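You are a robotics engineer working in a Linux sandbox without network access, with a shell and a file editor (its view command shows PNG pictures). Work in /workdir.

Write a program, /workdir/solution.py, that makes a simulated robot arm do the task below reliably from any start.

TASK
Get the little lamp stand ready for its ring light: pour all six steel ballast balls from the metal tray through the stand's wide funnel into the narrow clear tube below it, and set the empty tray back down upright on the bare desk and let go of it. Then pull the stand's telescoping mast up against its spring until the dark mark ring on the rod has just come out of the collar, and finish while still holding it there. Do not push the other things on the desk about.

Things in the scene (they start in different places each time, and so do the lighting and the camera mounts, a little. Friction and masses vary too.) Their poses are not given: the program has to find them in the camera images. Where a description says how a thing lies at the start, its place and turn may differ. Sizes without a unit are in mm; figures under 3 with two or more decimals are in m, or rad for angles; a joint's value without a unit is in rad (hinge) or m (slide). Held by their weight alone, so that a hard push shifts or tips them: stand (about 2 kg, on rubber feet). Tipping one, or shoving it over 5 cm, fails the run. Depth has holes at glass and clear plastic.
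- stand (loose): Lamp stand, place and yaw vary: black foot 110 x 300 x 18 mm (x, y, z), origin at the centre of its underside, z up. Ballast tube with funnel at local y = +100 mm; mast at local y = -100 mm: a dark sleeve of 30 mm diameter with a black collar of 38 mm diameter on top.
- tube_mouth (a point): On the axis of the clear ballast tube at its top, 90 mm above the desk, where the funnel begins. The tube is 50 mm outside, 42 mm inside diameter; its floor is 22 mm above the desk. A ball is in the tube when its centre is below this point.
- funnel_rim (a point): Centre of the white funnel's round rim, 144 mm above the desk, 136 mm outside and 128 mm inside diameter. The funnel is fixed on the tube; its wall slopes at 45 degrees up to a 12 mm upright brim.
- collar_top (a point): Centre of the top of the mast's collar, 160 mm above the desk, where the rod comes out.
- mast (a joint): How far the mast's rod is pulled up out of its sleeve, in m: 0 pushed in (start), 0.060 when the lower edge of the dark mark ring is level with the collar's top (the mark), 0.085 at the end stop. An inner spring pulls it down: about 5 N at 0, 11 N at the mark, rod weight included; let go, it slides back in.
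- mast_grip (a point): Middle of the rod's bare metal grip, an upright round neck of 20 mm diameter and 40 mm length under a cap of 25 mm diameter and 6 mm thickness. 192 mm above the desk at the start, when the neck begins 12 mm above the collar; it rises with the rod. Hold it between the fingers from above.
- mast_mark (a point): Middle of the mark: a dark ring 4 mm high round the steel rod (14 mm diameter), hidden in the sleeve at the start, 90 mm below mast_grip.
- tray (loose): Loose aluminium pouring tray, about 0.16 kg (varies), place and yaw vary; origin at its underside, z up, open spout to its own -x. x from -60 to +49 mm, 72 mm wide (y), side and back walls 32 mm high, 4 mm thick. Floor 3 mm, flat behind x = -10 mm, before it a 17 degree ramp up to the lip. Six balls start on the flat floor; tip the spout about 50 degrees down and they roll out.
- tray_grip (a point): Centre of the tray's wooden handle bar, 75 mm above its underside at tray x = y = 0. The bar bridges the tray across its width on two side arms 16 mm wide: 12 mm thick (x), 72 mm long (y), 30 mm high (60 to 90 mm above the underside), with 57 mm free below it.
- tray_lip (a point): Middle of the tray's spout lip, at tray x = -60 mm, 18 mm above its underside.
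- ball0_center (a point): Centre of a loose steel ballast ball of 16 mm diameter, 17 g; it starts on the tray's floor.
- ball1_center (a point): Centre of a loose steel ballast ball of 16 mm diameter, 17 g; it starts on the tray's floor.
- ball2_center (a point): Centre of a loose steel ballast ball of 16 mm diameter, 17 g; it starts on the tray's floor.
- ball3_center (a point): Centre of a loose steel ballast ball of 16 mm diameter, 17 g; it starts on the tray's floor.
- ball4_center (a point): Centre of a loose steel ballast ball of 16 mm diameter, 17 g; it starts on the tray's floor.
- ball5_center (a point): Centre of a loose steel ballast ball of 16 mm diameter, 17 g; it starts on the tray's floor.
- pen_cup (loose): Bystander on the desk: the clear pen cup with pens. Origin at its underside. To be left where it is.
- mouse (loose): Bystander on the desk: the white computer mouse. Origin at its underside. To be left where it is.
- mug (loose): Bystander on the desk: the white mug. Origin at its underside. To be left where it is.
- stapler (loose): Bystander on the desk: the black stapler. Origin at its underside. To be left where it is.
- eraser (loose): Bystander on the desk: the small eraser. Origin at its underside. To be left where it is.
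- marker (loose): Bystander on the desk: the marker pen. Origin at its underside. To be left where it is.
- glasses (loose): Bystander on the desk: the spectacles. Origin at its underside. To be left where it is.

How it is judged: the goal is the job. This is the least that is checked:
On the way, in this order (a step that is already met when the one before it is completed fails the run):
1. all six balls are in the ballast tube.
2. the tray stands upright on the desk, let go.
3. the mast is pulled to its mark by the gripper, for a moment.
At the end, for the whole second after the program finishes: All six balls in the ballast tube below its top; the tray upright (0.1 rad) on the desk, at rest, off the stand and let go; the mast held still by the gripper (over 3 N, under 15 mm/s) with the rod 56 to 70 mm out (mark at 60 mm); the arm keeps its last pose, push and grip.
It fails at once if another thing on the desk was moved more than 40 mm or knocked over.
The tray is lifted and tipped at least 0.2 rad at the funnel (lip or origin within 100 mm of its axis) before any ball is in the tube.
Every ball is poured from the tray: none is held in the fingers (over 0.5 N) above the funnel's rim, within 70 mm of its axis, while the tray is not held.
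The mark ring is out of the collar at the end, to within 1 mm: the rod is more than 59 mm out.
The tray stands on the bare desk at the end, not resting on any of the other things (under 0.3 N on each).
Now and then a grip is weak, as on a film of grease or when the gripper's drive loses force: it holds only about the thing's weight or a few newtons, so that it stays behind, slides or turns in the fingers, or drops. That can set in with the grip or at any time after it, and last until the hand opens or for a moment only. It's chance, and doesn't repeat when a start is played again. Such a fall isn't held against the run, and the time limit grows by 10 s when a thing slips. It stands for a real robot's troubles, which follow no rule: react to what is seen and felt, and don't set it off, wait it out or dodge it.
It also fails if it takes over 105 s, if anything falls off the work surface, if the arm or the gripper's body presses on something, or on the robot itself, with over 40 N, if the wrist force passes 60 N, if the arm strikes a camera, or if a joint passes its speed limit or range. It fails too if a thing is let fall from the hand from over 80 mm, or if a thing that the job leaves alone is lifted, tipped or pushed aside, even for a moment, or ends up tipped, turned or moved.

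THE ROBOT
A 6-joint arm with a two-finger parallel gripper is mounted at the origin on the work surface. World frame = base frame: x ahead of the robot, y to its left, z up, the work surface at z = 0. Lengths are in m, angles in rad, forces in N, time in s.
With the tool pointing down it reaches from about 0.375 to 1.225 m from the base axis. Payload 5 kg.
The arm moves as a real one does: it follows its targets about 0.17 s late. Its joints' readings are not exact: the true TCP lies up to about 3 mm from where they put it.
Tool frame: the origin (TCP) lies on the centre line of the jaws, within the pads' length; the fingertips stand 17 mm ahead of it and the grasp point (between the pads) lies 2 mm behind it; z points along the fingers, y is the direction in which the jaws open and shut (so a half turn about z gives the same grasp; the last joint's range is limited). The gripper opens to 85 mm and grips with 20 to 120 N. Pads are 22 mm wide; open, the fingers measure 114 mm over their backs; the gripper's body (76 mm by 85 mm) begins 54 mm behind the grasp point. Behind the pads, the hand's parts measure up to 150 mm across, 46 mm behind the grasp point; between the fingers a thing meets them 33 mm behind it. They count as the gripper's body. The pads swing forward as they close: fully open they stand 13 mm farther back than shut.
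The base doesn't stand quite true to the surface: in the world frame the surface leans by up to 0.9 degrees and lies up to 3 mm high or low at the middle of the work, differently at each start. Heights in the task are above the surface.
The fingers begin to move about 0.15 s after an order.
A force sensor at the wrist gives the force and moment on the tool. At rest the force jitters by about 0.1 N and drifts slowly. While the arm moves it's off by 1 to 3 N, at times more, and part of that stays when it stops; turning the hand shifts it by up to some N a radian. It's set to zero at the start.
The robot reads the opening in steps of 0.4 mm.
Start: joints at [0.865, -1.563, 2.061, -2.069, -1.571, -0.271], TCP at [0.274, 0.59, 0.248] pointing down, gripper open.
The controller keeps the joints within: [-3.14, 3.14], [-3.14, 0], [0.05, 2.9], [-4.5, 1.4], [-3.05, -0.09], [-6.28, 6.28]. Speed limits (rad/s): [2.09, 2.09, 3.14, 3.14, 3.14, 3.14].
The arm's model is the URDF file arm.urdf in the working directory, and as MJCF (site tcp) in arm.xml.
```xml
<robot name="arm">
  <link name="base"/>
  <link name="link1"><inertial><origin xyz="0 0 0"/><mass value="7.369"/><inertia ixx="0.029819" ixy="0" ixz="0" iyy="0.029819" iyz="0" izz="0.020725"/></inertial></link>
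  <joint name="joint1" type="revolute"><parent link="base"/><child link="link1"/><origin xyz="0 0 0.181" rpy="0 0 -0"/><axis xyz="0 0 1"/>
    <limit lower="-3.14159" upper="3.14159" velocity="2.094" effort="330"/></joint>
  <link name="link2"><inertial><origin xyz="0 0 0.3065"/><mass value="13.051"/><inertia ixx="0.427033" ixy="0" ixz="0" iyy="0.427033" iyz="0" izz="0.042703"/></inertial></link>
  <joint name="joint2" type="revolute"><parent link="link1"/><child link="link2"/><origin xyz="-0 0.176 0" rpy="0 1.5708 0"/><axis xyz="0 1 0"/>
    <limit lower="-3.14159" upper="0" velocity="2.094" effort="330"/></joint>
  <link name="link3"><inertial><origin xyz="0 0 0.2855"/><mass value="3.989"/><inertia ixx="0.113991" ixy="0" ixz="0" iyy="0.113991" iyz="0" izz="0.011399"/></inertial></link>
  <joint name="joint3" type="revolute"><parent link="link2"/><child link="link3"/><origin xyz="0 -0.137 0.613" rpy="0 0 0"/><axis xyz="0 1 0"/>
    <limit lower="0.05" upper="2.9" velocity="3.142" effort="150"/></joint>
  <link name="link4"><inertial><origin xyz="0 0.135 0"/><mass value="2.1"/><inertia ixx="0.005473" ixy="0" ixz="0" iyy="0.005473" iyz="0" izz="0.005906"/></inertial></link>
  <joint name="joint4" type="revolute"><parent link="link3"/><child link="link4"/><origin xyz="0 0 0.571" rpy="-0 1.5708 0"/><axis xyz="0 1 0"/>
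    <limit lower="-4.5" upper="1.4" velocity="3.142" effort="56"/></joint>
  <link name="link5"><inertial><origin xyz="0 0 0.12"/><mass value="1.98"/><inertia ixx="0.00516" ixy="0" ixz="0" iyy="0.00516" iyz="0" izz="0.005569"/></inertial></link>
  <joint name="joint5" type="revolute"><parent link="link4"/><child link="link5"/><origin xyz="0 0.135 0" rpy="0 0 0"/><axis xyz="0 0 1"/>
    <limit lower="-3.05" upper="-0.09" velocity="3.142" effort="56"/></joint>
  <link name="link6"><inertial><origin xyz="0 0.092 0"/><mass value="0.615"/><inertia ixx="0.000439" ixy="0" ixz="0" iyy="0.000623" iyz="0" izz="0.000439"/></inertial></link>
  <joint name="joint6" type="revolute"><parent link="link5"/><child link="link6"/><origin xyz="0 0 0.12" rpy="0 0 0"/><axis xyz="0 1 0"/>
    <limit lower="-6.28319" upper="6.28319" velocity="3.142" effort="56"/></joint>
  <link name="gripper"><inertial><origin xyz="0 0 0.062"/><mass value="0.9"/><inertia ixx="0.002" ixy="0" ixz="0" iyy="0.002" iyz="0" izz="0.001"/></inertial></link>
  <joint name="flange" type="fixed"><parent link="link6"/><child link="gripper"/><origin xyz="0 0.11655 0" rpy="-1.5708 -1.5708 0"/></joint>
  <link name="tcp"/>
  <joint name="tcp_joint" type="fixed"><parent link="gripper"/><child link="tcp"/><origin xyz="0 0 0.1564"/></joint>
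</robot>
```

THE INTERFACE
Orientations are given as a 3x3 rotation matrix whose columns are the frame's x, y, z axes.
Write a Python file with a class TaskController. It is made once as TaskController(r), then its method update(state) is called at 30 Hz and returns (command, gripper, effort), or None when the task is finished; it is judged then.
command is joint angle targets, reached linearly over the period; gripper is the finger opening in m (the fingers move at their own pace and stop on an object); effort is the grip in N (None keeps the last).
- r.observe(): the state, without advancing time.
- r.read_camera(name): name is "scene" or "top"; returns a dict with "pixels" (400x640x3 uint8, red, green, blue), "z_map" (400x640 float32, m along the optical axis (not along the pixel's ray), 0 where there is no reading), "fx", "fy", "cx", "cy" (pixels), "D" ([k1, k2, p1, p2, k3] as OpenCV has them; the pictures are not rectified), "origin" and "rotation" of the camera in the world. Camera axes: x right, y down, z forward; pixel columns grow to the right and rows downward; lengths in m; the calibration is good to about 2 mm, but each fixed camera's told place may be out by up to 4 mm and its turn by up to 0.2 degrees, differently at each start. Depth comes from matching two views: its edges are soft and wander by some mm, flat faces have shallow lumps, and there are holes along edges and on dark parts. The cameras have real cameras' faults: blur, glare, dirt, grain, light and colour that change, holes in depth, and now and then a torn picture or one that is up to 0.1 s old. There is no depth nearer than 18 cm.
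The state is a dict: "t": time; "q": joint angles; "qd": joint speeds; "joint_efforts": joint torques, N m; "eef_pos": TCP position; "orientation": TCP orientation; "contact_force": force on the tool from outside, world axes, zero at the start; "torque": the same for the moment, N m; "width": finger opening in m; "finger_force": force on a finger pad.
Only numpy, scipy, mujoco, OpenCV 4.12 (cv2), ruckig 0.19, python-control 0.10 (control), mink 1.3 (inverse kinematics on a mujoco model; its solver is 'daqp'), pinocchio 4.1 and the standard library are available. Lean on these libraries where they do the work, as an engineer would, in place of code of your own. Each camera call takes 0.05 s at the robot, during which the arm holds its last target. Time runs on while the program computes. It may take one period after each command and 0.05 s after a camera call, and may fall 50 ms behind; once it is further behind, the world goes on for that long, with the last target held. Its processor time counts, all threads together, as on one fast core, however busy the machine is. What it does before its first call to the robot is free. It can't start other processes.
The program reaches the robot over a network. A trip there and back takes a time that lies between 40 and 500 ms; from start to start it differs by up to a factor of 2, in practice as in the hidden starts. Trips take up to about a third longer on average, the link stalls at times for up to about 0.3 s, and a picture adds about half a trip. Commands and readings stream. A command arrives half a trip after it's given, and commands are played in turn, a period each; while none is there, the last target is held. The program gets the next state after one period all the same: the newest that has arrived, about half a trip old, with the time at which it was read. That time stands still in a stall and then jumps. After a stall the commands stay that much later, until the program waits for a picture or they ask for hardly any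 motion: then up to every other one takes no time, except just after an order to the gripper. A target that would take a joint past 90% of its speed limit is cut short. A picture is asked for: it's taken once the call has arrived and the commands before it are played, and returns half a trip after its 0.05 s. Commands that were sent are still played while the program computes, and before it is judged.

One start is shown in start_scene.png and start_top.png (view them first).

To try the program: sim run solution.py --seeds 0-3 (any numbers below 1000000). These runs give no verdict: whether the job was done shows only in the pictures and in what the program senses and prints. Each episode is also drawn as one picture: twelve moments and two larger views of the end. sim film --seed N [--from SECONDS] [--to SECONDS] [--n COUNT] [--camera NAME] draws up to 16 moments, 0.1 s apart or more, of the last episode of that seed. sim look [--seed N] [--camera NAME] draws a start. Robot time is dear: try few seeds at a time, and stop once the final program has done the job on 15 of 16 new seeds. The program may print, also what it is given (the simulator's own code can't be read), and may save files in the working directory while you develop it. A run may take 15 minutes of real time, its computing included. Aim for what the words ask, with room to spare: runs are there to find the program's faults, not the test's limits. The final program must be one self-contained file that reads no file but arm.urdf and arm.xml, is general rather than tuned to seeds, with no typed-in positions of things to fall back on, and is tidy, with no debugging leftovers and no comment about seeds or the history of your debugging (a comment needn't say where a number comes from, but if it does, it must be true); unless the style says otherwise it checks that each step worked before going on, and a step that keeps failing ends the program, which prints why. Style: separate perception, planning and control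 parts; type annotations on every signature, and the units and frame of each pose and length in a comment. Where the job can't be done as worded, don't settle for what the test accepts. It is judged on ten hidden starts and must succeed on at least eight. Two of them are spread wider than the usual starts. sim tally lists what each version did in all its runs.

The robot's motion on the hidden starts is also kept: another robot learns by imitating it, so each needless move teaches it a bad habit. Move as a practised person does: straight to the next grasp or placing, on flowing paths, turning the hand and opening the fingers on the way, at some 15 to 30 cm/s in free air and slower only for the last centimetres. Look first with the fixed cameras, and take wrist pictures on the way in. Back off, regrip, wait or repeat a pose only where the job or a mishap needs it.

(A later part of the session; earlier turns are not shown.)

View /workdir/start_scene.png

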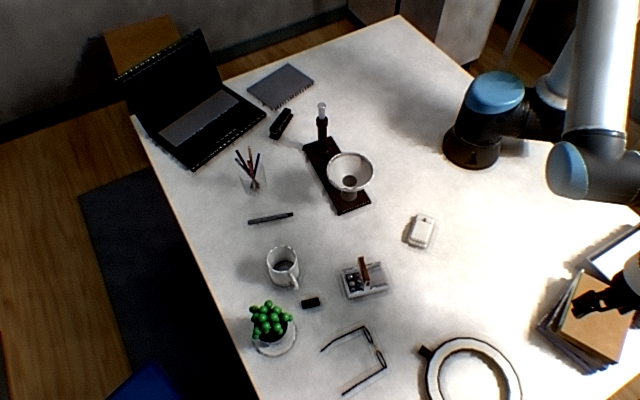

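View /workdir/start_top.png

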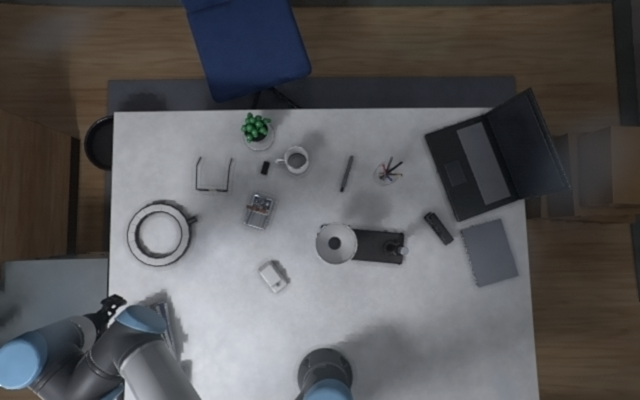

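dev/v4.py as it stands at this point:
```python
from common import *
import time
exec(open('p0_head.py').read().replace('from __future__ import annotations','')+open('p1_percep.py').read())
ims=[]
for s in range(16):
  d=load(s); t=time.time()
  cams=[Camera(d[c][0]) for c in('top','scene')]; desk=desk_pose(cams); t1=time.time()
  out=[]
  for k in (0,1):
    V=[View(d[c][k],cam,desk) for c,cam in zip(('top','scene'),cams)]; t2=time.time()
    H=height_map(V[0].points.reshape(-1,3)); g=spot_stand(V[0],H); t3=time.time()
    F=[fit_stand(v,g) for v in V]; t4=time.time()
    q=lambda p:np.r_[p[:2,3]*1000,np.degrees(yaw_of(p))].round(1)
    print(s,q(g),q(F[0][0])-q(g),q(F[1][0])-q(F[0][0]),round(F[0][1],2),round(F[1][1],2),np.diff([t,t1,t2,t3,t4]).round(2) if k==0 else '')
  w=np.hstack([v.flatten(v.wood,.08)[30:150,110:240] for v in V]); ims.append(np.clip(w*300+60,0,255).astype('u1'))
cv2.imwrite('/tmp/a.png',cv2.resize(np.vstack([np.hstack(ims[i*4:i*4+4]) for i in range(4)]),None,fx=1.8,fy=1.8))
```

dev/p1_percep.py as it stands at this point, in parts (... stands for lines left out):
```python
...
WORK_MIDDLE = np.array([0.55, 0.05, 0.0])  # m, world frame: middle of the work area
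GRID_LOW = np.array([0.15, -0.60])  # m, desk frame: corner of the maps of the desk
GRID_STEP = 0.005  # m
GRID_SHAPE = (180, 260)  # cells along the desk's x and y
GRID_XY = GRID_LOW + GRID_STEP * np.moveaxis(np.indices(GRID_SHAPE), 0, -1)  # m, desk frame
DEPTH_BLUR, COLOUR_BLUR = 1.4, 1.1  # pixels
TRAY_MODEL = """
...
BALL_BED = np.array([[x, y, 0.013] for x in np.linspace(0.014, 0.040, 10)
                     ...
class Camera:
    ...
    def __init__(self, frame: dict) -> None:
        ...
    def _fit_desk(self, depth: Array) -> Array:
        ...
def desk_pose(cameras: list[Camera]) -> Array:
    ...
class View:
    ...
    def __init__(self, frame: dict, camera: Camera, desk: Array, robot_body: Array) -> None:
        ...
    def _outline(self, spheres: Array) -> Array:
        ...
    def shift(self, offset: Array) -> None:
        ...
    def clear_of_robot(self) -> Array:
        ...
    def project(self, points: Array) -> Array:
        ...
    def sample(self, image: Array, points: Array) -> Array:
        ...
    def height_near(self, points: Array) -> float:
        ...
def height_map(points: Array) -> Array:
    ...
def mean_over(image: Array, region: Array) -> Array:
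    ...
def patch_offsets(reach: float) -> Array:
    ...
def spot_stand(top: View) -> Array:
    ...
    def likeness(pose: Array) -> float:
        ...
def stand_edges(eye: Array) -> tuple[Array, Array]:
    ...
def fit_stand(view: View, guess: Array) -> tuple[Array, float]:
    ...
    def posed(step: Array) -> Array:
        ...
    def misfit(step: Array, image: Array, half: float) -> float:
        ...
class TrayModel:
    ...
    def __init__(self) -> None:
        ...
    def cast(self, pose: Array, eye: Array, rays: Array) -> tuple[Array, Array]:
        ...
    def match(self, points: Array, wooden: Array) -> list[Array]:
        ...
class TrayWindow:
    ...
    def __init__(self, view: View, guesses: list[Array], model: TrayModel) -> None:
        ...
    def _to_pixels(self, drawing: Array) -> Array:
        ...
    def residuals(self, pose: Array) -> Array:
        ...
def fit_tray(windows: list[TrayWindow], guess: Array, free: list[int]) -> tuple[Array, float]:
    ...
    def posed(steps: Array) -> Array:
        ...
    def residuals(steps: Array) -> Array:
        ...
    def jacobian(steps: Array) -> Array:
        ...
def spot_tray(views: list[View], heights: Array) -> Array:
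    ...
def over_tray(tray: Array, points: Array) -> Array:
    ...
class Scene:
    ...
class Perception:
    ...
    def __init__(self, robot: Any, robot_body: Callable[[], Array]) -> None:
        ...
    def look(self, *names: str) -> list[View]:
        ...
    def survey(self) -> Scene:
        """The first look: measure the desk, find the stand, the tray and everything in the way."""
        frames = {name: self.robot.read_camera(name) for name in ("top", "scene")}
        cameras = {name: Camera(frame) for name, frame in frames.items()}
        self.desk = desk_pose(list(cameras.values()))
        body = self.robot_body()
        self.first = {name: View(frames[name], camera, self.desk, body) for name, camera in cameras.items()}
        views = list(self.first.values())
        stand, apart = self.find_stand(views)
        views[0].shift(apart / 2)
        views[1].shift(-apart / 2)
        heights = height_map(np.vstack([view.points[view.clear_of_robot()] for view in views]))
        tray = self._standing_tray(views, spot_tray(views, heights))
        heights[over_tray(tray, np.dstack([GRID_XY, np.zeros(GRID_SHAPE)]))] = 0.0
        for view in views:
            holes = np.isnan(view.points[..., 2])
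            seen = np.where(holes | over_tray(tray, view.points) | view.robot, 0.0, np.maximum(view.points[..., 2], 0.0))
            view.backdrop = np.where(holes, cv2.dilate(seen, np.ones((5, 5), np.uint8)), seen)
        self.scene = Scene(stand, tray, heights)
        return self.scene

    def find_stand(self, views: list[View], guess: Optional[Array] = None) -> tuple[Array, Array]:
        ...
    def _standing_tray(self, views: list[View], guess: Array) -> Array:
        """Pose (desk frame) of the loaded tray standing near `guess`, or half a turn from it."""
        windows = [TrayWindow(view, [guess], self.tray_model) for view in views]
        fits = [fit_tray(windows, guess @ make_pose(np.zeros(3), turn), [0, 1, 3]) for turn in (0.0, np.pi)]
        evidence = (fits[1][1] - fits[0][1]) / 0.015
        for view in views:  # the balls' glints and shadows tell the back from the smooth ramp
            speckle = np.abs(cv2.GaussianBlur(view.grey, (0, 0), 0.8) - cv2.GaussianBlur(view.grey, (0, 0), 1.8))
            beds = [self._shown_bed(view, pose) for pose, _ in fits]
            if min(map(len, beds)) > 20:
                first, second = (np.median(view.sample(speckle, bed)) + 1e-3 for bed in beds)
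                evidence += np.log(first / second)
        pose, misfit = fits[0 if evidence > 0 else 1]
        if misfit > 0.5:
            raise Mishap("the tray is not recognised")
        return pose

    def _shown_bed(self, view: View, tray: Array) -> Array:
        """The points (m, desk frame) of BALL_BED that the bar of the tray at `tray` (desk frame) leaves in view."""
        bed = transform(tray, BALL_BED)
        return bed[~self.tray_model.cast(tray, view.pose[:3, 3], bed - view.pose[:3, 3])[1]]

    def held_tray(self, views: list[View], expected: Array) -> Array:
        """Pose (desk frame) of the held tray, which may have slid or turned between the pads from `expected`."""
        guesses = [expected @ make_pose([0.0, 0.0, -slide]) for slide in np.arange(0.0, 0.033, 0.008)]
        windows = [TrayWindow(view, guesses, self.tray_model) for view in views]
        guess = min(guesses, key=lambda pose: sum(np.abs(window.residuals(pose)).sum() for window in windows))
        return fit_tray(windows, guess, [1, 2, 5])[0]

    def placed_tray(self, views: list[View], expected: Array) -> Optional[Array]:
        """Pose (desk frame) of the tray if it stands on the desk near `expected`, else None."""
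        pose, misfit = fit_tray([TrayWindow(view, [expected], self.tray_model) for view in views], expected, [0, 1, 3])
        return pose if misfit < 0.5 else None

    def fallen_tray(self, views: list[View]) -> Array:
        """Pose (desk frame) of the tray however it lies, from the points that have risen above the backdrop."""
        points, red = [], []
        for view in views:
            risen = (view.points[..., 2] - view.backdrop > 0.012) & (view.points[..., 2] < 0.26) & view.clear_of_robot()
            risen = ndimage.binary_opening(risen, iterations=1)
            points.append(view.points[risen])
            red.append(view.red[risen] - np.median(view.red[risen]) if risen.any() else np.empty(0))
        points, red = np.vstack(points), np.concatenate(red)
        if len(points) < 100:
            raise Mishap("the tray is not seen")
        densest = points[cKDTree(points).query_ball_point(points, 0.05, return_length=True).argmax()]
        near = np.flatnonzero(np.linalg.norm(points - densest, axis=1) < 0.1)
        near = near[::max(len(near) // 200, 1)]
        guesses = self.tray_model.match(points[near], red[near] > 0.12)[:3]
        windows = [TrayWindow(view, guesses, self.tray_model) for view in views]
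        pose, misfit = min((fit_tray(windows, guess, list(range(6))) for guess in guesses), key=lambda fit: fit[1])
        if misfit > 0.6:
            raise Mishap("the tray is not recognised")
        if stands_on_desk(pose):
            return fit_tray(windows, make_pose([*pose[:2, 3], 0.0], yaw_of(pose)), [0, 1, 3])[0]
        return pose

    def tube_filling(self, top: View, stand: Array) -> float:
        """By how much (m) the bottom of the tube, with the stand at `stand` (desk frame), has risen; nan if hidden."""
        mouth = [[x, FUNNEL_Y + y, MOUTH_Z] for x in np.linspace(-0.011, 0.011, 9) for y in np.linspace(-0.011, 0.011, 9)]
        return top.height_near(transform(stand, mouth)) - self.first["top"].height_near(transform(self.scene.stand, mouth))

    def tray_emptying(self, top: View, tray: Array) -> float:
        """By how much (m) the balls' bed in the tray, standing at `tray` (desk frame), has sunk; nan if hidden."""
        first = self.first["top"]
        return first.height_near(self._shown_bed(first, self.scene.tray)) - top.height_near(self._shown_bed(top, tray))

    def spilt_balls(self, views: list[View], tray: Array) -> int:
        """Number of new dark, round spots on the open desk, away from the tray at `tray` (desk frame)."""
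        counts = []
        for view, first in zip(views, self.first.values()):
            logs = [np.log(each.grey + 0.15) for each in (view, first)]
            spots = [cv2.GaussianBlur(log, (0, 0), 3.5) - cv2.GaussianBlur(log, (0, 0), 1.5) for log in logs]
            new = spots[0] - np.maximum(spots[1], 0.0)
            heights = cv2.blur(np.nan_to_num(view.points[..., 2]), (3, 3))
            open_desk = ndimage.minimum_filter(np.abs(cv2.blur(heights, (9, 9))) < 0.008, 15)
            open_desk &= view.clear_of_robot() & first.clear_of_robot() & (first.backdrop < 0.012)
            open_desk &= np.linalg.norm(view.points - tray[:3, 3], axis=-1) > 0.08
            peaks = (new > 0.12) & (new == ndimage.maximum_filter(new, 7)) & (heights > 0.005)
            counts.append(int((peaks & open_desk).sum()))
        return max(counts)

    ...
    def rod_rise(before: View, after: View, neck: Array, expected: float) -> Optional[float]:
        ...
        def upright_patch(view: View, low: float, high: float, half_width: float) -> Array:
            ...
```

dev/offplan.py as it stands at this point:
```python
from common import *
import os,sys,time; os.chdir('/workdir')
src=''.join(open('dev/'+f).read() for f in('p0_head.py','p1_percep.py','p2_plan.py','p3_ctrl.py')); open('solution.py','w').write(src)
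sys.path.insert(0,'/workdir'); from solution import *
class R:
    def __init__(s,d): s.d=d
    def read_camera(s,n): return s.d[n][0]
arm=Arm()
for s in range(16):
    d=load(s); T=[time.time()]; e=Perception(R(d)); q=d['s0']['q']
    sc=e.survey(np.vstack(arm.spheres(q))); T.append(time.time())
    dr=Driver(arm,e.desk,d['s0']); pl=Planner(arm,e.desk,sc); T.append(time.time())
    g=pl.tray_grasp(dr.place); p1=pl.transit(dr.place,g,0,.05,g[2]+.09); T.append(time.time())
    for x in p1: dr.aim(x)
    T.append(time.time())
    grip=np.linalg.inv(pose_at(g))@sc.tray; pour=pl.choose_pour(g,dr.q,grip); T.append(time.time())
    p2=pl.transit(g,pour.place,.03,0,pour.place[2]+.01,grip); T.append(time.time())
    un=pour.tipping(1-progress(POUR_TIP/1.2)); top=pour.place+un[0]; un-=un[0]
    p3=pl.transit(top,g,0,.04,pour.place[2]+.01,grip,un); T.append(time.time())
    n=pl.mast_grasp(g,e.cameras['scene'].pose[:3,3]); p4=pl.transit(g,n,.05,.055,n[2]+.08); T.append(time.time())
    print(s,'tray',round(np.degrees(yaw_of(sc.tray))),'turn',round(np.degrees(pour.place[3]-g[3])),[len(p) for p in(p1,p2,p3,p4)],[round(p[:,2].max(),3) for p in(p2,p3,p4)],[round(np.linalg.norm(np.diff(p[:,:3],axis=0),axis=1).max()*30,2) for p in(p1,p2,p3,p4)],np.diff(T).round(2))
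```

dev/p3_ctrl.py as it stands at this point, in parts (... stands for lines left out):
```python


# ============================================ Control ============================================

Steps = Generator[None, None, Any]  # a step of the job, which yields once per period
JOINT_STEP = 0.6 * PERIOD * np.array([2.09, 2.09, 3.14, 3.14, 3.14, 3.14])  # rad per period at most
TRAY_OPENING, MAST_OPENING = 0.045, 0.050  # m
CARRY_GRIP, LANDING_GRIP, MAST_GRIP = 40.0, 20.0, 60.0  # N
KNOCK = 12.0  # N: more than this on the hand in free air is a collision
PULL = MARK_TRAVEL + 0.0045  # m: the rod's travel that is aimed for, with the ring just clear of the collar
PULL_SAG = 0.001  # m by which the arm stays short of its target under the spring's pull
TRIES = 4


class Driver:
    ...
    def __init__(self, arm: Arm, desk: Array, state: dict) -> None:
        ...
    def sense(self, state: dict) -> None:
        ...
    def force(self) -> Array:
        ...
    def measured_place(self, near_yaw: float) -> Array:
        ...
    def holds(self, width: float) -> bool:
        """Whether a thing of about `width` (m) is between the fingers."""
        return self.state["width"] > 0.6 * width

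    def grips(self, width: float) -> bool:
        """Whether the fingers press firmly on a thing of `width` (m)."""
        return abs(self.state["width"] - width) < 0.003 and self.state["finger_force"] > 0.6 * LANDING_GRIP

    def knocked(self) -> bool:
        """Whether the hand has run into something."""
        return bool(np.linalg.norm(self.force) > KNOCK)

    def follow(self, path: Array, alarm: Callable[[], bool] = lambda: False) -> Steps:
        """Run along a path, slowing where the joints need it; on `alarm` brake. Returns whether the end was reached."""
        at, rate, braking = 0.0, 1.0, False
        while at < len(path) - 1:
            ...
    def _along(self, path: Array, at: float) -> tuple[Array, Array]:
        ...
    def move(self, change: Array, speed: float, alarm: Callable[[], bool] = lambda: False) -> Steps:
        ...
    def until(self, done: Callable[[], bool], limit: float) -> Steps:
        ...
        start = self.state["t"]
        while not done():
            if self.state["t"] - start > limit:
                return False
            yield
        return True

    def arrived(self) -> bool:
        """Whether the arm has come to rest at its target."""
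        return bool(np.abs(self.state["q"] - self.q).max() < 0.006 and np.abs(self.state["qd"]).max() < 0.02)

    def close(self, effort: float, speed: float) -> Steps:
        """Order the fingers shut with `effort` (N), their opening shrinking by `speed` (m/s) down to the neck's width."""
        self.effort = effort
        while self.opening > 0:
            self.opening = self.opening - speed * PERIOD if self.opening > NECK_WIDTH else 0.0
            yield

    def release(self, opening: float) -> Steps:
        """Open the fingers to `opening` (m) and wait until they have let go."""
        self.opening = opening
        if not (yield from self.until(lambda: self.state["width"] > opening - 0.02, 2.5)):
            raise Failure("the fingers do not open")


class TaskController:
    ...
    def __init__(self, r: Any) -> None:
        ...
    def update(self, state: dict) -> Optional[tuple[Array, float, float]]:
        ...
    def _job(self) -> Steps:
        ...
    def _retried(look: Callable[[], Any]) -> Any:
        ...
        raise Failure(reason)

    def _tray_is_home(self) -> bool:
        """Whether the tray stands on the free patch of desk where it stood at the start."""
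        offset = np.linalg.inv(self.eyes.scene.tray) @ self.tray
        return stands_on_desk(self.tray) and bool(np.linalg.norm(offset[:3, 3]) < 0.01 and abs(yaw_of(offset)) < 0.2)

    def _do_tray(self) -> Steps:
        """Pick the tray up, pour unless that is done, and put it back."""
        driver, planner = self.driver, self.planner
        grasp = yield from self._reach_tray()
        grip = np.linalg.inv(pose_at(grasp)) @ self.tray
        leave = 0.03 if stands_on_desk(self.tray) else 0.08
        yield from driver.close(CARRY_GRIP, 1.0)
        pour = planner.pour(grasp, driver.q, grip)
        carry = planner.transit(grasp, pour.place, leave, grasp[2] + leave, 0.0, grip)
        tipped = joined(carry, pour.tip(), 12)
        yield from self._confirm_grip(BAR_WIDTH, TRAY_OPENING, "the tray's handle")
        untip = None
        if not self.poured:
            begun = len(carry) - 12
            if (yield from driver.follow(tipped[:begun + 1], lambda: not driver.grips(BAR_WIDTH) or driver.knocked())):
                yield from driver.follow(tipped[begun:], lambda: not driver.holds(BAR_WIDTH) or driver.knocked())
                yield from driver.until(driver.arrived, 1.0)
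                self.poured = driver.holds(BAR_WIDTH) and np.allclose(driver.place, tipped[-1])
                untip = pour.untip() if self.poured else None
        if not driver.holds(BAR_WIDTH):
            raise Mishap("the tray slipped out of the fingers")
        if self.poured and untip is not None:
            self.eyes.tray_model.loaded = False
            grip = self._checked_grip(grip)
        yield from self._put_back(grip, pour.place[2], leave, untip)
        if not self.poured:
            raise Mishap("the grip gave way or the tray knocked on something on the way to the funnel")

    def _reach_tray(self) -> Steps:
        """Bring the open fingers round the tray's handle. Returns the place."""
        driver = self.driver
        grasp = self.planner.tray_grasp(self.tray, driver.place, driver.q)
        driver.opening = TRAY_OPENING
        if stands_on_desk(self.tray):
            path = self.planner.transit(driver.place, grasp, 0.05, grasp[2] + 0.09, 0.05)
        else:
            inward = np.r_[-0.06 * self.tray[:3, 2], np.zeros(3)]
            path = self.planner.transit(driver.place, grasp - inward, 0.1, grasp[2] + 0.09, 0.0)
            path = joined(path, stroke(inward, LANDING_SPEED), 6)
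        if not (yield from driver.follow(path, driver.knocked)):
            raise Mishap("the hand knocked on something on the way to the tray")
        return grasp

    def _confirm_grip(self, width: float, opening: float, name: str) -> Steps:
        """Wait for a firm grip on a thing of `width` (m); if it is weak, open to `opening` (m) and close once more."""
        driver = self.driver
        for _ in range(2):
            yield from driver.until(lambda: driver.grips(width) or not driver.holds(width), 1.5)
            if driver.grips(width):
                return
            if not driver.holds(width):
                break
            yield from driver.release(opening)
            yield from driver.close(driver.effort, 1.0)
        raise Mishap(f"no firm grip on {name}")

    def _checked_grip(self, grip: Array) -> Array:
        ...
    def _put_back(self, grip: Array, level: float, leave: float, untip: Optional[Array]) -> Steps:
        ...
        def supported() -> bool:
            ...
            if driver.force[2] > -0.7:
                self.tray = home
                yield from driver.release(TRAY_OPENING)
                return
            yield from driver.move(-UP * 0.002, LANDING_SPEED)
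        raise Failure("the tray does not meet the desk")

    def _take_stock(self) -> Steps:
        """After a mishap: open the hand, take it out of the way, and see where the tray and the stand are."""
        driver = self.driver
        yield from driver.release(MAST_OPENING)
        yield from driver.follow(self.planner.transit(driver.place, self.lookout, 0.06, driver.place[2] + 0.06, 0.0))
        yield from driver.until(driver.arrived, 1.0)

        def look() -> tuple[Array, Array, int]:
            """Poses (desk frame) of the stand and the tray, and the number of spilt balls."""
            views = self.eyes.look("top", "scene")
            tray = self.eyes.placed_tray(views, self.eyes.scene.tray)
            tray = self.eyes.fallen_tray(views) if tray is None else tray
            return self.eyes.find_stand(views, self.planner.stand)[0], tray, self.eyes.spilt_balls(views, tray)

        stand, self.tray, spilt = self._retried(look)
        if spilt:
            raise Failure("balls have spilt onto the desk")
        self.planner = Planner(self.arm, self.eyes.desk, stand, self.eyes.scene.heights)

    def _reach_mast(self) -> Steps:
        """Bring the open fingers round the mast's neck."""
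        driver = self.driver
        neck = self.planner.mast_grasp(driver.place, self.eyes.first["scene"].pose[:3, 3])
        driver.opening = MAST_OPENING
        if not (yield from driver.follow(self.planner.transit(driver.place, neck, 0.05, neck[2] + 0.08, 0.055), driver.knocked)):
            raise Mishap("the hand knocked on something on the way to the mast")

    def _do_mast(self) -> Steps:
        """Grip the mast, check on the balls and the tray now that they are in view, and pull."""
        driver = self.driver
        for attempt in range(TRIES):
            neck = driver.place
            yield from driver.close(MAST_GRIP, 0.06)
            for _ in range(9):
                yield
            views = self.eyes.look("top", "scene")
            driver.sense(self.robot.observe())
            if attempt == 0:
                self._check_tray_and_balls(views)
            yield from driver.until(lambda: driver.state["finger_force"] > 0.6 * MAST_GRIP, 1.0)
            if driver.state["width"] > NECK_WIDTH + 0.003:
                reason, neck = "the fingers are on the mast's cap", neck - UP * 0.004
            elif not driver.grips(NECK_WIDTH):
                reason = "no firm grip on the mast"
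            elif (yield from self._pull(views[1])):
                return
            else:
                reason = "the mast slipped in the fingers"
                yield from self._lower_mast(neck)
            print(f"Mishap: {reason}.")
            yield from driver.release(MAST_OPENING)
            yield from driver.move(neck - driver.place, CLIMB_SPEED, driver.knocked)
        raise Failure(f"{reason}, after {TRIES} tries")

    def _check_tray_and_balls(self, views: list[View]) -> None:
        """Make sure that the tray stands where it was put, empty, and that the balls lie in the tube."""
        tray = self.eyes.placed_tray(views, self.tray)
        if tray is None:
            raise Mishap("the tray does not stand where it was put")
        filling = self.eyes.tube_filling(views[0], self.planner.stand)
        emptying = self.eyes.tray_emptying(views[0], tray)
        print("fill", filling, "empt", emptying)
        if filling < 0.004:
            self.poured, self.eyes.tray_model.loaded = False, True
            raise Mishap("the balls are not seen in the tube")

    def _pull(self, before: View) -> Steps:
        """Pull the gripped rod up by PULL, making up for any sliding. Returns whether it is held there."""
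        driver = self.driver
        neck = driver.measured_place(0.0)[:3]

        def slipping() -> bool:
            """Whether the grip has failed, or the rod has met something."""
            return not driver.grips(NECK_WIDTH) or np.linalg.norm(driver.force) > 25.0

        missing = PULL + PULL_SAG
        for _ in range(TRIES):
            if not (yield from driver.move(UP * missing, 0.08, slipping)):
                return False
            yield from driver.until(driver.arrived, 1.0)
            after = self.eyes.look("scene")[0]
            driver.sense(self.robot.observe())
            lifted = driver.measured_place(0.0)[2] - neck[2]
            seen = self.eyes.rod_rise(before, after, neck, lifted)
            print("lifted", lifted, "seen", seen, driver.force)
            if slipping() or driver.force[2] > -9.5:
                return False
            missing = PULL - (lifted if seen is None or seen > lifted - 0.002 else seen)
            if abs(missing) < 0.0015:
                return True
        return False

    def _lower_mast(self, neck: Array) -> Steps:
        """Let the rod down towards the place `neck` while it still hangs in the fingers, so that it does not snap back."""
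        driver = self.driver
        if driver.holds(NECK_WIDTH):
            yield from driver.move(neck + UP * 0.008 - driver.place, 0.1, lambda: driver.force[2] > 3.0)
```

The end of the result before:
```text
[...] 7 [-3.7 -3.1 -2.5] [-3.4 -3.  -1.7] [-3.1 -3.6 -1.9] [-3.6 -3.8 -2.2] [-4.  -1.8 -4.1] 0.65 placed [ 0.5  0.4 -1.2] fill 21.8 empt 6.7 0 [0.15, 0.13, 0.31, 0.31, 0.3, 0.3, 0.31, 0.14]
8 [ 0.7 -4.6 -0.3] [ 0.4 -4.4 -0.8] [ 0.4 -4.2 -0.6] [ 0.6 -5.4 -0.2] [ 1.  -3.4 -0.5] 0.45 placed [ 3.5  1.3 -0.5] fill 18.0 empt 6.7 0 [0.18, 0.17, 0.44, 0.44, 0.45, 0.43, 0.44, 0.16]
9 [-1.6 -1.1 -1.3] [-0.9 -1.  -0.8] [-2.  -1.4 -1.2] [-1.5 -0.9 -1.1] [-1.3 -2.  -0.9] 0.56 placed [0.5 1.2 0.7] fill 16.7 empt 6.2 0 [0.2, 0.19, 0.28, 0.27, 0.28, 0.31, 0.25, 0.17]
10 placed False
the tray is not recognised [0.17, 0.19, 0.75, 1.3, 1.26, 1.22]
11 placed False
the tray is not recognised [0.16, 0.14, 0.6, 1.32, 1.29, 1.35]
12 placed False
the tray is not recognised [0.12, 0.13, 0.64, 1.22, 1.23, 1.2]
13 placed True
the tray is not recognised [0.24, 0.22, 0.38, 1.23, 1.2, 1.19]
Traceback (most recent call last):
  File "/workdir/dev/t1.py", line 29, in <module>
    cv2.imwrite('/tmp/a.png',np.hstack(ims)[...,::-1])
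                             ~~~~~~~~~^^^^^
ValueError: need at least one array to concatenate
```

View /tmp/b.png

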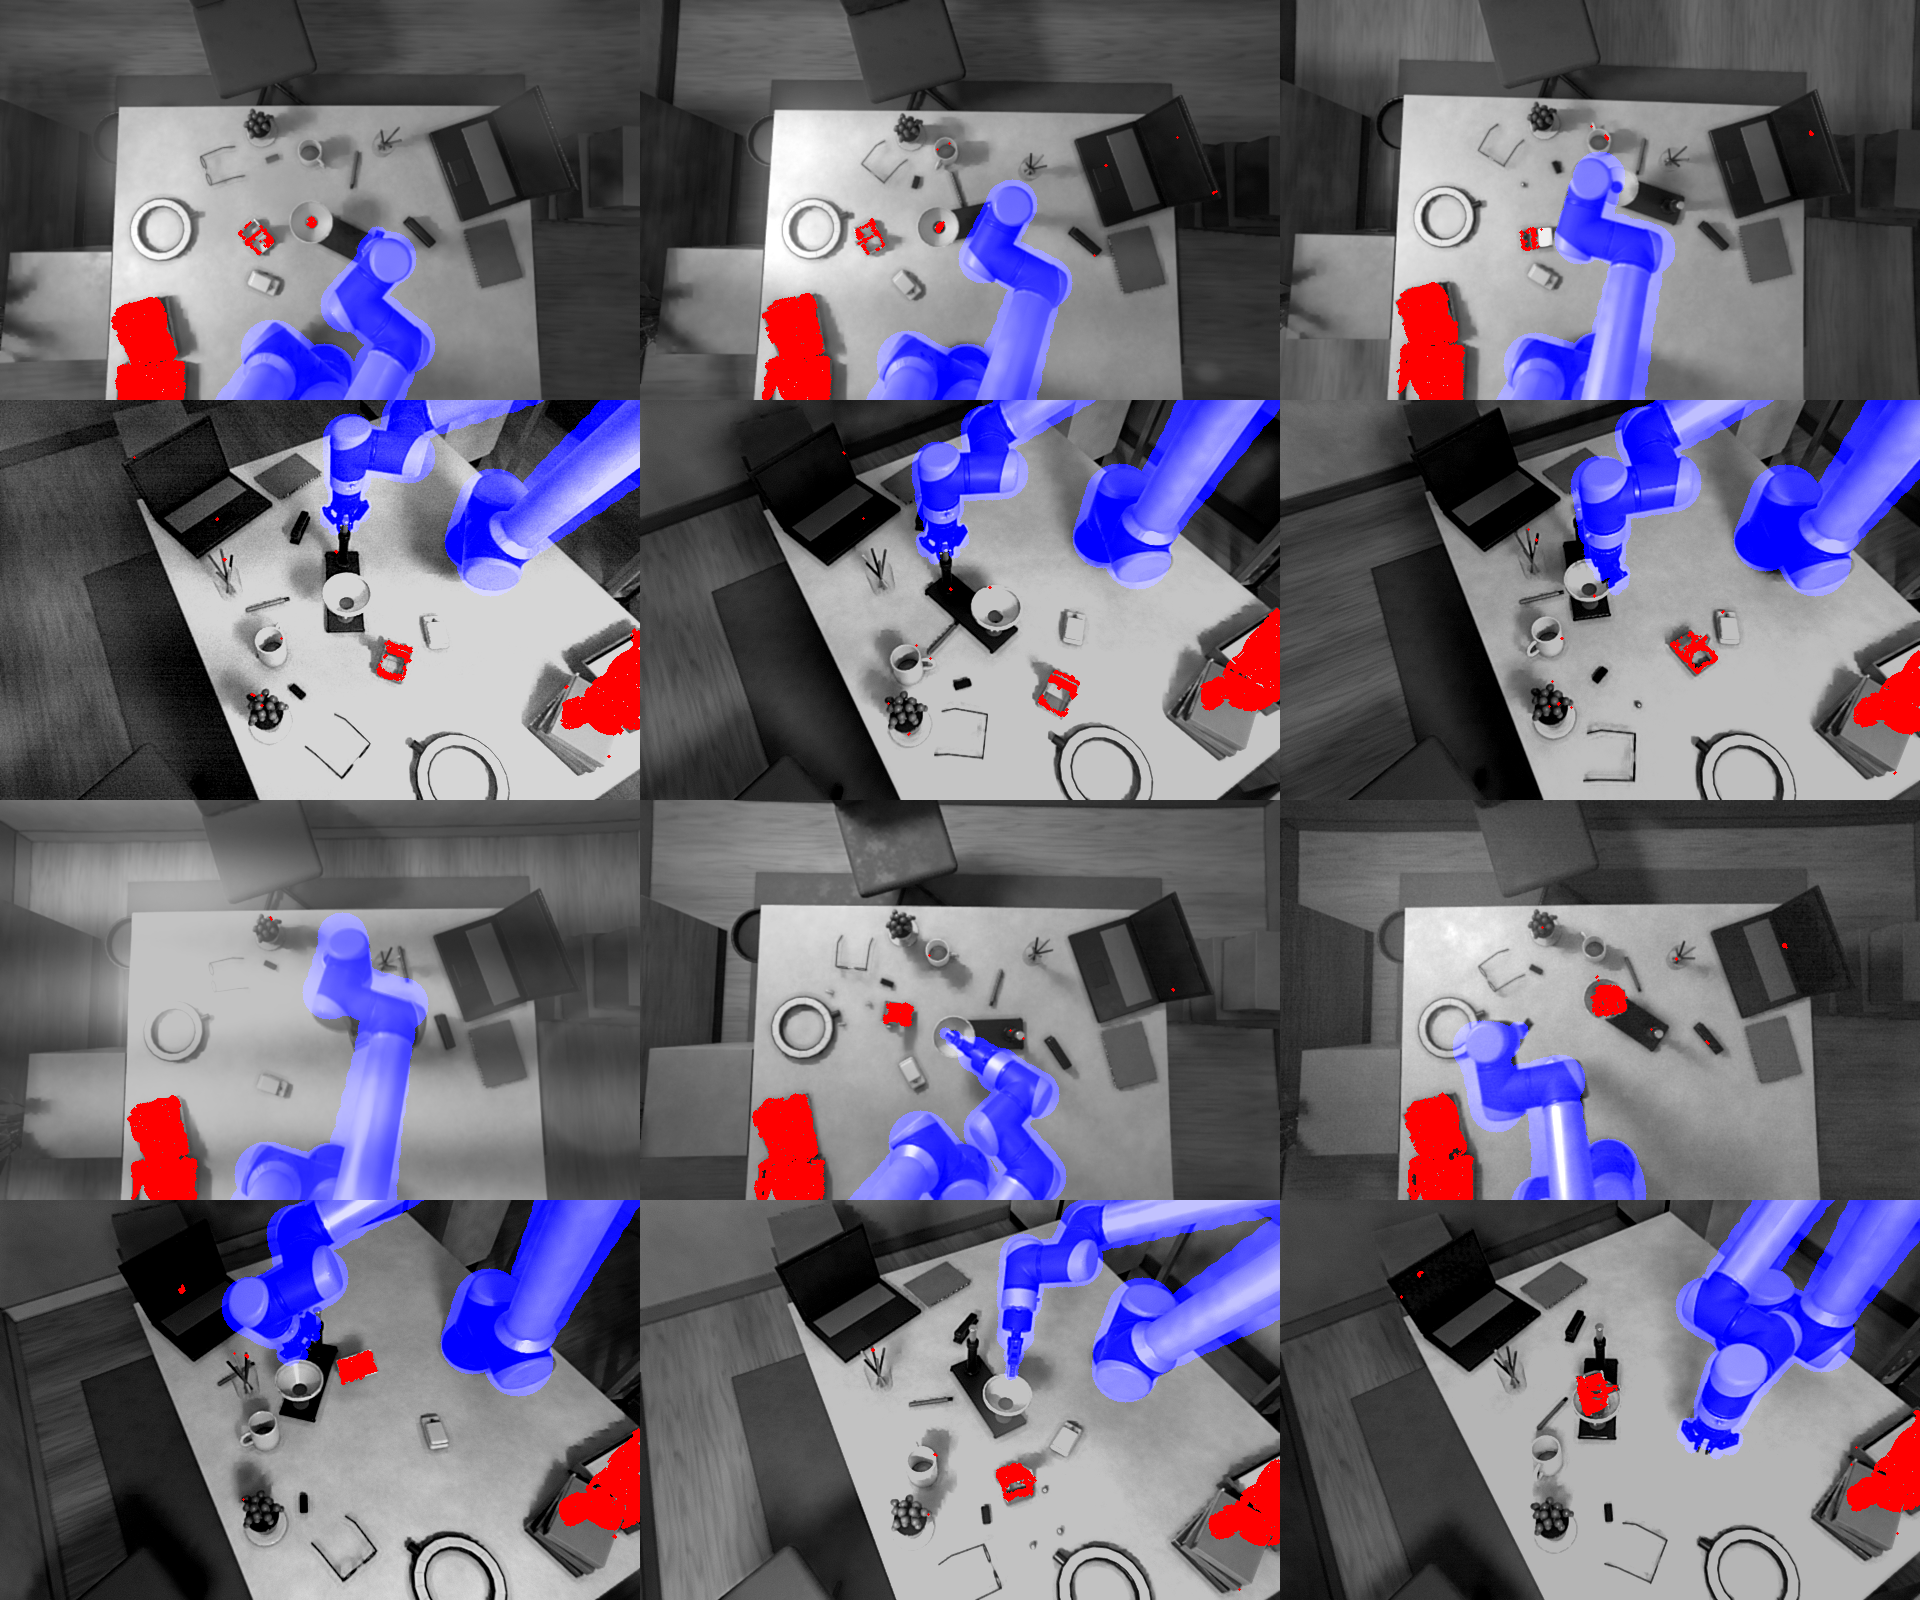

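```bash
cd /workdir/dev; python - <<'E'
import re
s=open('p1_percep.py').read()
def rep(a,b):
    global s
    assert a in s,a
    s=s.replace(a,b)
def between(a,b,new):
    global s
    i=s.index(a); j=s.index(b,i); s=s[:i]+new+s[j:]
between("    def held_tray(","    def placed_tray(",'''    def slid_tray(self, view: View, expected: Array) -> Optional[Array]:
        """Pose (desk frame) of the held tray if it has clearly slid or turned between the pads from `expected`."""
        guesses = [expected @ make_pose([0.0, 0.0, BAR_Z - slide], roll=roll) @ make_pose([0.0, 0.0, -BAR_Z])
                   for slide in (0.0, 0.016, 0.03) for roll in (0.0, -0.35, 0.35)]
        window = TrayWindow(view, guesses, self.tray_model)
        best = int(np.argmin([np.abs(window.residuals(guess)).sum() for guess in guesses]))
        return fit_tray([window], guesses[best], [1, 2, 5])[0] if best else None

''')
rep("return pose if misfit < 0.5 else None","return pose if misfit < 0.42 else None")
rep("""        for view in views:
            risen = (view.points[..., 2] - view.backdrop > 0.012) & (view.points[..., 2] < 0.26) & view.clear_of_robot()
            risen = ndimage.binary_opening(risen, iterations=1)
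""","""        for view, first in zip(views, self.first.values()):
            risen = (view.points[..., 2] - view.backdrop > 0.012) & (view.points[..., 2] < 0.26)
            risen = ndimage.binary_opening(risen & view.clear_of_robot() & first.clear_of_robot())
""")
rep("""        if stands_on_desk(pose):
            return fit_tray(windows, make_pose([*pose[:2, 3], 0.0], yaw_of(pose)), [0, 1, 3])[0]
        return pose
""","""        return self._standing_tray(views, make_pose([*pose[:2, 3], 0.0], yaw_of(pose))) if stands_on_desk(pose) else pose
""")
rep("Pose (desk frame) of the loaded tray standing near","Pose (desk frame) of the tray standing near")
between("    def tray_emptying(","    def spilt_balls(","")
open('p1_percep.py','w').write(s)

s=open('p3_ctrl.py').read()
between("    def close(self","    def release(",'''    def close(self, effort: float) -> Steps:
        """Order the fingers shut with `effort` (N)."""
        self.opening, self.effort = 0.0, effort
        yield

''')
rep('''    def arrived(self)''','''    def let_catch_up(self) -> Steps:
        """Hold still for as long as the arm lags behind its target."""
        for _ in range(round(ARM_LAG / PERIOD)):
            yield

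    def arrived(self)''')
rep("TRAY_OPENING, MAST","ARM_LAG = 0.17  # s\nTRAY_OPENING, MAST")
between("    def _do_tray(","    def _reach_tray(",'''    def _do_tray(self) -> Steps:
        """Pick the tray up, pour unless that is done, and put it back."""
        grasp = yield from self._reach_tray()
        grip = np.linalg.inv(pose_at(grasp)) @ self.tray
        leave = 0.03 if stands_on_desk(self.tray) else 0.08
        yield from self.driver.close(CARRY_GRIP)
        untip = None
        if self.poured:
            yield from self._confirm_grip()
        else:
            untip = yield from self._pour(grip, leave)
        if untip is not None:
            grip = self._checked_grip(grip)
        yield from self._put_back(grip, leave, untip)
        if not self.poured:
            raise Mishap("the grip gave way, or the tray knocked on something, before the pour was done")

    def _pour(self, grip: Array, leave: float) -> Steps:
        """Carry the tray, held at `grip` (hand frame), up by `leave` (m) and to the funnel, and tip it.

        Returns the stroke that levels it again, or None if the carry was broken off.
        """
        driver = self.driver
        pour = self.planner.pour(driver.place, driver.q, grip)
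        carry = self.planner.transit(driver.place, pour.place, leave, driver.place[2] + leave, 0.0, grip)
        path, tip_at = joined(carry, pour.tip(), 12), max(len(carry) - 12, 1)
        yield from self._confirm_grip()
        firm = True

        def lost() -> bool:
            """Whether the tray is gone or stuck; notes a weak grip, in which the tray may not have tipped fully."""
            nonlocal firm
            firm = firm and driver.grips(BAR_WIDTH)
            return not driver.holds(BAR_WIDTH) or driver.knocked(JAM)

        tipped = ((yield from driver.follow(path[:tip_at + 1], lambda: not driver.grips(BAR_WIDTH) or driver.knocked()))
                  and (yield from driver.follow(path[tip_at:], lost)))
        self._expect_tray_in_hand()
        if not tipped:
            return None
        yield from driver.let_catch_up()
        self.poured = not lost() and firm
        self.eyes.tray_model.loaded = False
        return pour.untip()

    def _expect_tray_in_hand(self) -> None:
        """Raise a Mishap if the fingers have shut on nothing."""
        if not self.driver.holds(BAR_WIDTH):
            raise Mishap("the tray slipped out of the fingers")

''')
between("    def _confirm_grip(","    def _take_stock(",'''    def _confirm_grip(self) -> Steps:
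        """Wait for a firm grip on the tray's handle; if it is weak, open the fingers and close them once more."""
        driver = self.driver
        for again in (False, True):
            if again:
                print("Mishap: the grip on the tray is weak.")
                yield from driver.release(TRAY_OPENING)
                yield from driver.close(CARRY_GRIP)
            yield from driver.until(lambda: driver.grips(BAR_WIDTH) or not driver.holds(BAR_WIDTH), 1.5)
            if driver.grips(BAR_WIDTH):
                return
            self._expect_tray_in_hand()
        raise Mishap("no firm grip on the tray's handle")

    def _checked_grip(self, grip: Array) -> Array:
        """The tray's pose in the hand frame: `grip`, unless the camera shows that the tray has slid or turned."""
        view, = self._look("scene")
        self._expect_tray_in_hand()
        hand = pose_at(self.driver.measured_place(0.0))
        seen = self.eyes.slid_tray(view, hand @ grip)
        if seen is None:
            return grip
        print("The tray is seen to have slid in the fingers.")
        return np.linalg.inv(hand) @ seen

    def _look(self, *names: str) -> list[View]:
        """Fresh views from the named cameras; the readings are brought up to date too."""
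        views = self.eyes.look(*names)
        self.driver.sense(self.robot.observe())
        return views

    def _put_back(self, grip: Array, leave: float, untip: Optional[Array]) -> Steps:
        """Set the tray, held at `grip` (hand frame), down where it stood at the start, and let go.

        `leave` (m) and `untip` are as for Planner.transit.
        """
        driver, home = self.driver, self.eyes.scene.tray
        goal = place_of(home @ np.linalg.inv(grip), driver.place[3])
        over_home = np.linalg.norm(goal[:2] - driver.place[:2]) < 0.03
        level = max(driver.place[2], goal[2] + 0.02) if over_home else goal[2] + POUR_START_Z
        path = self.planner.transit(driver.place, goal, leave, level, 0.04, grip, untip)
        landing = max(np.flatnonzero(path[:, 2] > goal[2] + 0.05), default=0)
        if not (yield from driver.follow(path[:landing + 1], lambda: not driver.holds(BAR_WIDTH) or driver.knocked())):
            self._expect_tray_in_hand()
            raise Failure("the tray knocked on something on its way back")
        driver.effort = LANDING_GRIP  # so that the bar slides in the fingers rather than presses hard on the desk
        path = path[landing:]
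        for _ in range(8):
            yield from driver.follow(path, lambda: not driver.holds(BAR_WIDTH) or driver.force[2] > 4.0)
            yield from driver.until(lambda: driver.arrived() or not driver.holds(BAR_WIDTH), 0.8)
            self._expect_tray_in_hand()
            if driver.force[2] > -0.7:  # the desk has taken the tray's weight
                self.tray = home
                yield from driver.release(TRAY_OPENING)
                return
            goal[2] = min(goal[2], driver.place[2] - 0.003)
            path = driver.place + stroke(goal - driver.place, LANDING_SPEED, 0.15)
        raise Failure("the tray does not meet the desk")

''')
between("        def look() -> tuple","        self.planner = Planner(self.arm, self.eyes.desk, stand",'''        def look() -> tuple[Array, Array]:
            """Poses (desk frame) of the stand and the tray."""
            views = self._look("top", "scene")
            tray = self.eyes.placed_tray(views, self.eyes.scene.tray)
            tray = self.eyes.fallen_tray(views) if tray is None else tray
            if self.eyes.spilt_balls(views, tray):
                raise Mishap("balls have spilt onto the desk")
            return self.eyes.find_stand(views, self.planner.stand)[0], tray

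        stand, self.tray = self._retried(look)
''')
between("    def _do_mast(","    def _lower_mast(",'''    def _do_mast(self) -> Steps:
        """Grip the mast, check on the tray and the balls now that they are in view, and pull."""
        driver = self.driver
        neck = driver.place
        for attempt in range(TRIES):
            yield from driver.close(MAST_GRIP)
            if attempt == 0:
                self._check_tray_and_balls()
            yield from driver.until(lambda: driver.state["finger_force"] > 0.6 * MAST_GRIP, 1.5)
            before, = self._look("scene")
            if driver.state["width"] > NECK_WIDTH + 0.003:
                reason, neck = "the fingers are on the mast's cap", neck - UP * 0.004
            elif not driver.grips(NECK_WIDTH):
                reason = "no firm grip on the mast"
            elif (yield from self._pull(before)):
                return
            else:
                reason = "the mast slipped in the fingers"
                yield from self._lower_mast(neck)
            print(f"Mishap: {reason}.")
            yield from driver.release(MAST_OPENING)
            yield from driver.move(neck - driver.place, 0.1, driver.knocked)
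        raise Failure(f"{reason}, after {TRIES} tries")

    def _check_tray_and_balls(self) -> None:
        """Make sure that the tray stands where it was put and that the balls lie in the tube."""
        for names in (("top",), ("top", "scene")):  # a second look guards against a bad picture
            views = self._look(*names)
            placed = self.eyes.placed_tray(views, self.tray) is not None
            filling = self.eyes.tube_filling(views[0], self.planner.stand)
            missing, stuck = filling < 0.004, filling > 0.055
            print("fill", round(filling, 4), placed) #DEV
            if placed and not missing and not stuck:
                return
        if stuck:
            raise Failure("the balls are stuck in the funnel's mouth")
        if missing:
            self.poured, self.eyes.tray_model.loaded = False, True
            raise Mishap("the balls are not seen in the tube")
        raise Mishap("the tray does not stand where it was put")

    def _pull(self, before: View) -> Steps:
        """Pull up the rod, seen gripped in `before`, by PULL, making up for sliding. Returns whether it is held there."""
        driver = self.driver
        neck = driver.measured_place(0.0)[:3]

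        def slipping() -> bool:
            """Whether the grip has failed, or the rod has met something."""
            return not driver.grips(NECK_WIDTH) or driver.knocked(JAM)

        missing = PULL + PULL_SAG
        for _ in range(TRIES):
            if not (yield from driver.move(UP * missing, PULL_SPEED, slipping)):
                return False
            yield from driver.until(driver.arrived, 1.0)
            after, = self._look("scene")
            lifted = driver.measured_place(0.0)[2] - neck[2]
            seen = self.eyes.rod_rise(before, after, neck, lifted)
            print("lifted", round(lifted, 4), "seen", seen and round(seen, 4), driver.force.round(1)) #DEV
            if slipping() or -driver.force[2] < SPRING_AT_MARK - 2.5:
                return False
            travel = seen if seen is not None and seen < lifted - 0.002 else lifted
            missing = PULL - travel
            if abs(missing) < 0.002:
                print(f"Done: the mast is held {1000 * travel:.0f} mm out.")
                return True
        return False

''')
rep('''    def knocked(self) -> bool:
        """Whether the hand has run into something."""
        return bool(np.linalg.norm(self.force) > KNOCK)''','''    def knocked(self, limit: float = KNOCK) -> bool:
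        """Whether the force on the hand is above `limit` (N)."""
        return bool(np.linalg.norm(self.force) > limit)''')
rep("KNOCK = 12.0  # N: more than this on the hand in free air is a collision","KNOCK, JAM = 12.0, 25.0  # N on the hand that mean a collision: in free air, and while pouring or pulling\nSPRING_AT_MARK = 11.0  # N\nPULL_SPEED = 0.08  # m/s")
rep('views = self._look("top", "scene")\n            tray = self.eyes.placed','views = self._look("top", "scene")\n            tray = self.eyes.placed')
open('p3_ctrl.py','w').write(s)
E
python - <<'E'
s=open('/workdir/dev/t1.py').read()
i=s.index("        V=look(2)"); j=s.index("    else:")
s=s[:i]+'''        V=look(2,('scene',)); hand=np.linalg.inv(e.desk)@arm.hand_pose(F[3][2]['q'])
        g=[l[2] for l in r['log'] if l[1] is not None and l[1][1]==0][0]
        grip=np.linalg.inv(make_pose(g[:3],g[3]))@sc.tray
        o=[]
        for sl,ro in((0,0),(.02,0),(.01,.3)):
            ex=hand@grip@make_pose([0,0,.075],0,0,ro)@make_pose([0,0,sl-.075]); t=time.time()
            p=e.slid_tray(V[0],ex); o.append(None if p is None else q(np.linalg.inv(hand@grip)@p)[[1,2,5]]); t=time.time()-t
        V=look(6); p=e.placed_tray(V[:1],sc.tray)
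        print(s,*o,round(t,2),'placed',q(np.linalg.inv(sc.tray)@p)[[0,1,3]],e.spilt_balls(V,p),mis)
        t=time.time();print('  fallen',q(np.linalg.inv(p)@e.fallen_tray(V)),mis[-5:],time.time()-t)
'''+s[j:]
open('/workdir/dev/t1.py','w').write(s)
E
OMP_NUM_THREADS=1 python t1.py
```

View /tmp/a.png

```text
0 None [ 1.1 -0.4 -0.2] [ 1.4 -0.6 -0. ] 0.31 placed [-1.  -1.4 -1.5] 0 [0.13, 0.16, 0.18, 0.18, 0.15]
  fallen [-0.8  1.6  0.   1.  -0.   0. ] [0.11, 0.11, 0.11, 0.12, 0.14] 4.620675325393677
1 None [-0.9 -5.1 -0.6] [-0.9 -5.  -0.7] 0.27 placed [ 3.6 -0.3  1.4] 0 [0.17, 0.19, 0.4, 0.36, 0.11]
  fallen [-0.2 -0.9  0.  -1.  -0.   0. ] [0.15, 0.16, 0.16, 0.16, 0.18] 4.635847568511963
2 None [ 2.1 -7.6  1.9] [ 2.  -7.6  1.8] 0.24 placed [ 4.1  0.  -0.9] 0 [0.16, 0.18, 0.28, 0.27, 0.13]
  fallen [-0.4 -0.4  0.   0.9 -0.   0. ] [0.15, 0.14, 0.15, 0.14, 0.16] 4.434576511383057
3 None [ 0.7 -2.2 -1.3] [ 0.8 -2.2 -1.3] 0.29 placed [-3.6  0.1 -1.1] 0 [0.14, 0.17, 0.17, 0.17, 0.28]
  fallen [ 1.6 -0.1  0.   0.2 -0.   0. ] [0.18, 0.17, 0.17, 0.16, 0.18] 4.297724723815918
4 None [ 1.9 -3.1  4. ] [ 1.9 -3.6  3. ] 0.32 placed [1.  3.6 0. ] 0 [0.15, 0.12, 0.39, 0.34, 0.12]
  fallen [ 1.5 -2.9  0.   0.2 -0.   0. ] [0.11, 0.13, 0.13, 0.12, 0.13] 3.5850391387939453
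5 None [-0.8 -3.7  1.2] [-0.3 -4.1  2.3] 0.14 placed [-0.5  0.8  1.8] 0 [0.23, 0.2, 0.36, 0.36, 0.19]
  fallen [-0.4 -1.4  0.  -1.9 -0.   0. ] [0.19, 0.21, 0.19, 0.19, 0.21] 3.581141233444214
6 None [-0.5  0.3 -3.4] [-1.5 -0.4 -3.8] 0.28 placed [ 0.5  0.6 -2.6] 1 [0.17, 0.16, 0.34, 0.34, 0.12]
  fallen [ 0.4  0.   0.   2.6 -0.   0. ] [0.14, 0.13, 0.15, 0.15, 0.17] 4.502216339111328
7 None [-3.1 -1.6 -2.6] [-3.7 -1.9 -4.2] 0.32 placed [ 1.6 -1.5  0.6] 0 [0.15, 0.13, 0.29, 0.3, 0.13]
  fallen [-1.1  1.9 -0.  -2.  -0.   0. ] [0.13, 0.14, 0.14, 0.14, 0.16] 4.266556739807129
8 None [ 1.5 -3.1  0.2] [ 0.6 -3.4 -1. ] 0.17 placed [ 2.5 -0.7 -1.4] 0 [0.18, 0.17, 0.43, 0.44, 0.12]
  fallen [ 1.   2.3 -0.   0.4 -0.   0. ] [0.17, 0.16, 0.4, 0.16, 0.18] 4.1817662715911865
9 None [-1.1 -0.2 -1.9] [-1.3 -1.4 -1.5] 0.2 placed [ 3.2 -0.1 -2. ] 0 [0.2, 0.19, 0.24, 0.28, 0.17]
  fallen [-2.6  1.4 -0.   2.6 -0.   0. ] [0.17, 0.16, 0.16, 0.17, 0.18] 3.827104091644287
10 placed False
   [433.1 238.4   0.   99.3  -0.    0. ] 0 [0.17, 0.19, 0.75, 0.18, 0.18, 0.18, 0.18, 0.19] 4.960354328155518
11 placed False
the tray is not recognised [0.16, 0.14, 0.6, 0.75, 0.77, 0.76]
12 placed False
   [ 552.2  210.6   54.5  -96.5  -54.4 -177.3] 2 [0.12, 0.13, 0.64, 0.13, 0.16, 0.14] 3.4984021186828613
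13 placed True
   [ 596.8  -24.1  141.9 -107.5   44.3   34.8] 0 [0.24, 0.22, 0.38, 0.25, 0.28, 0.25] 3.1633965969085693
```

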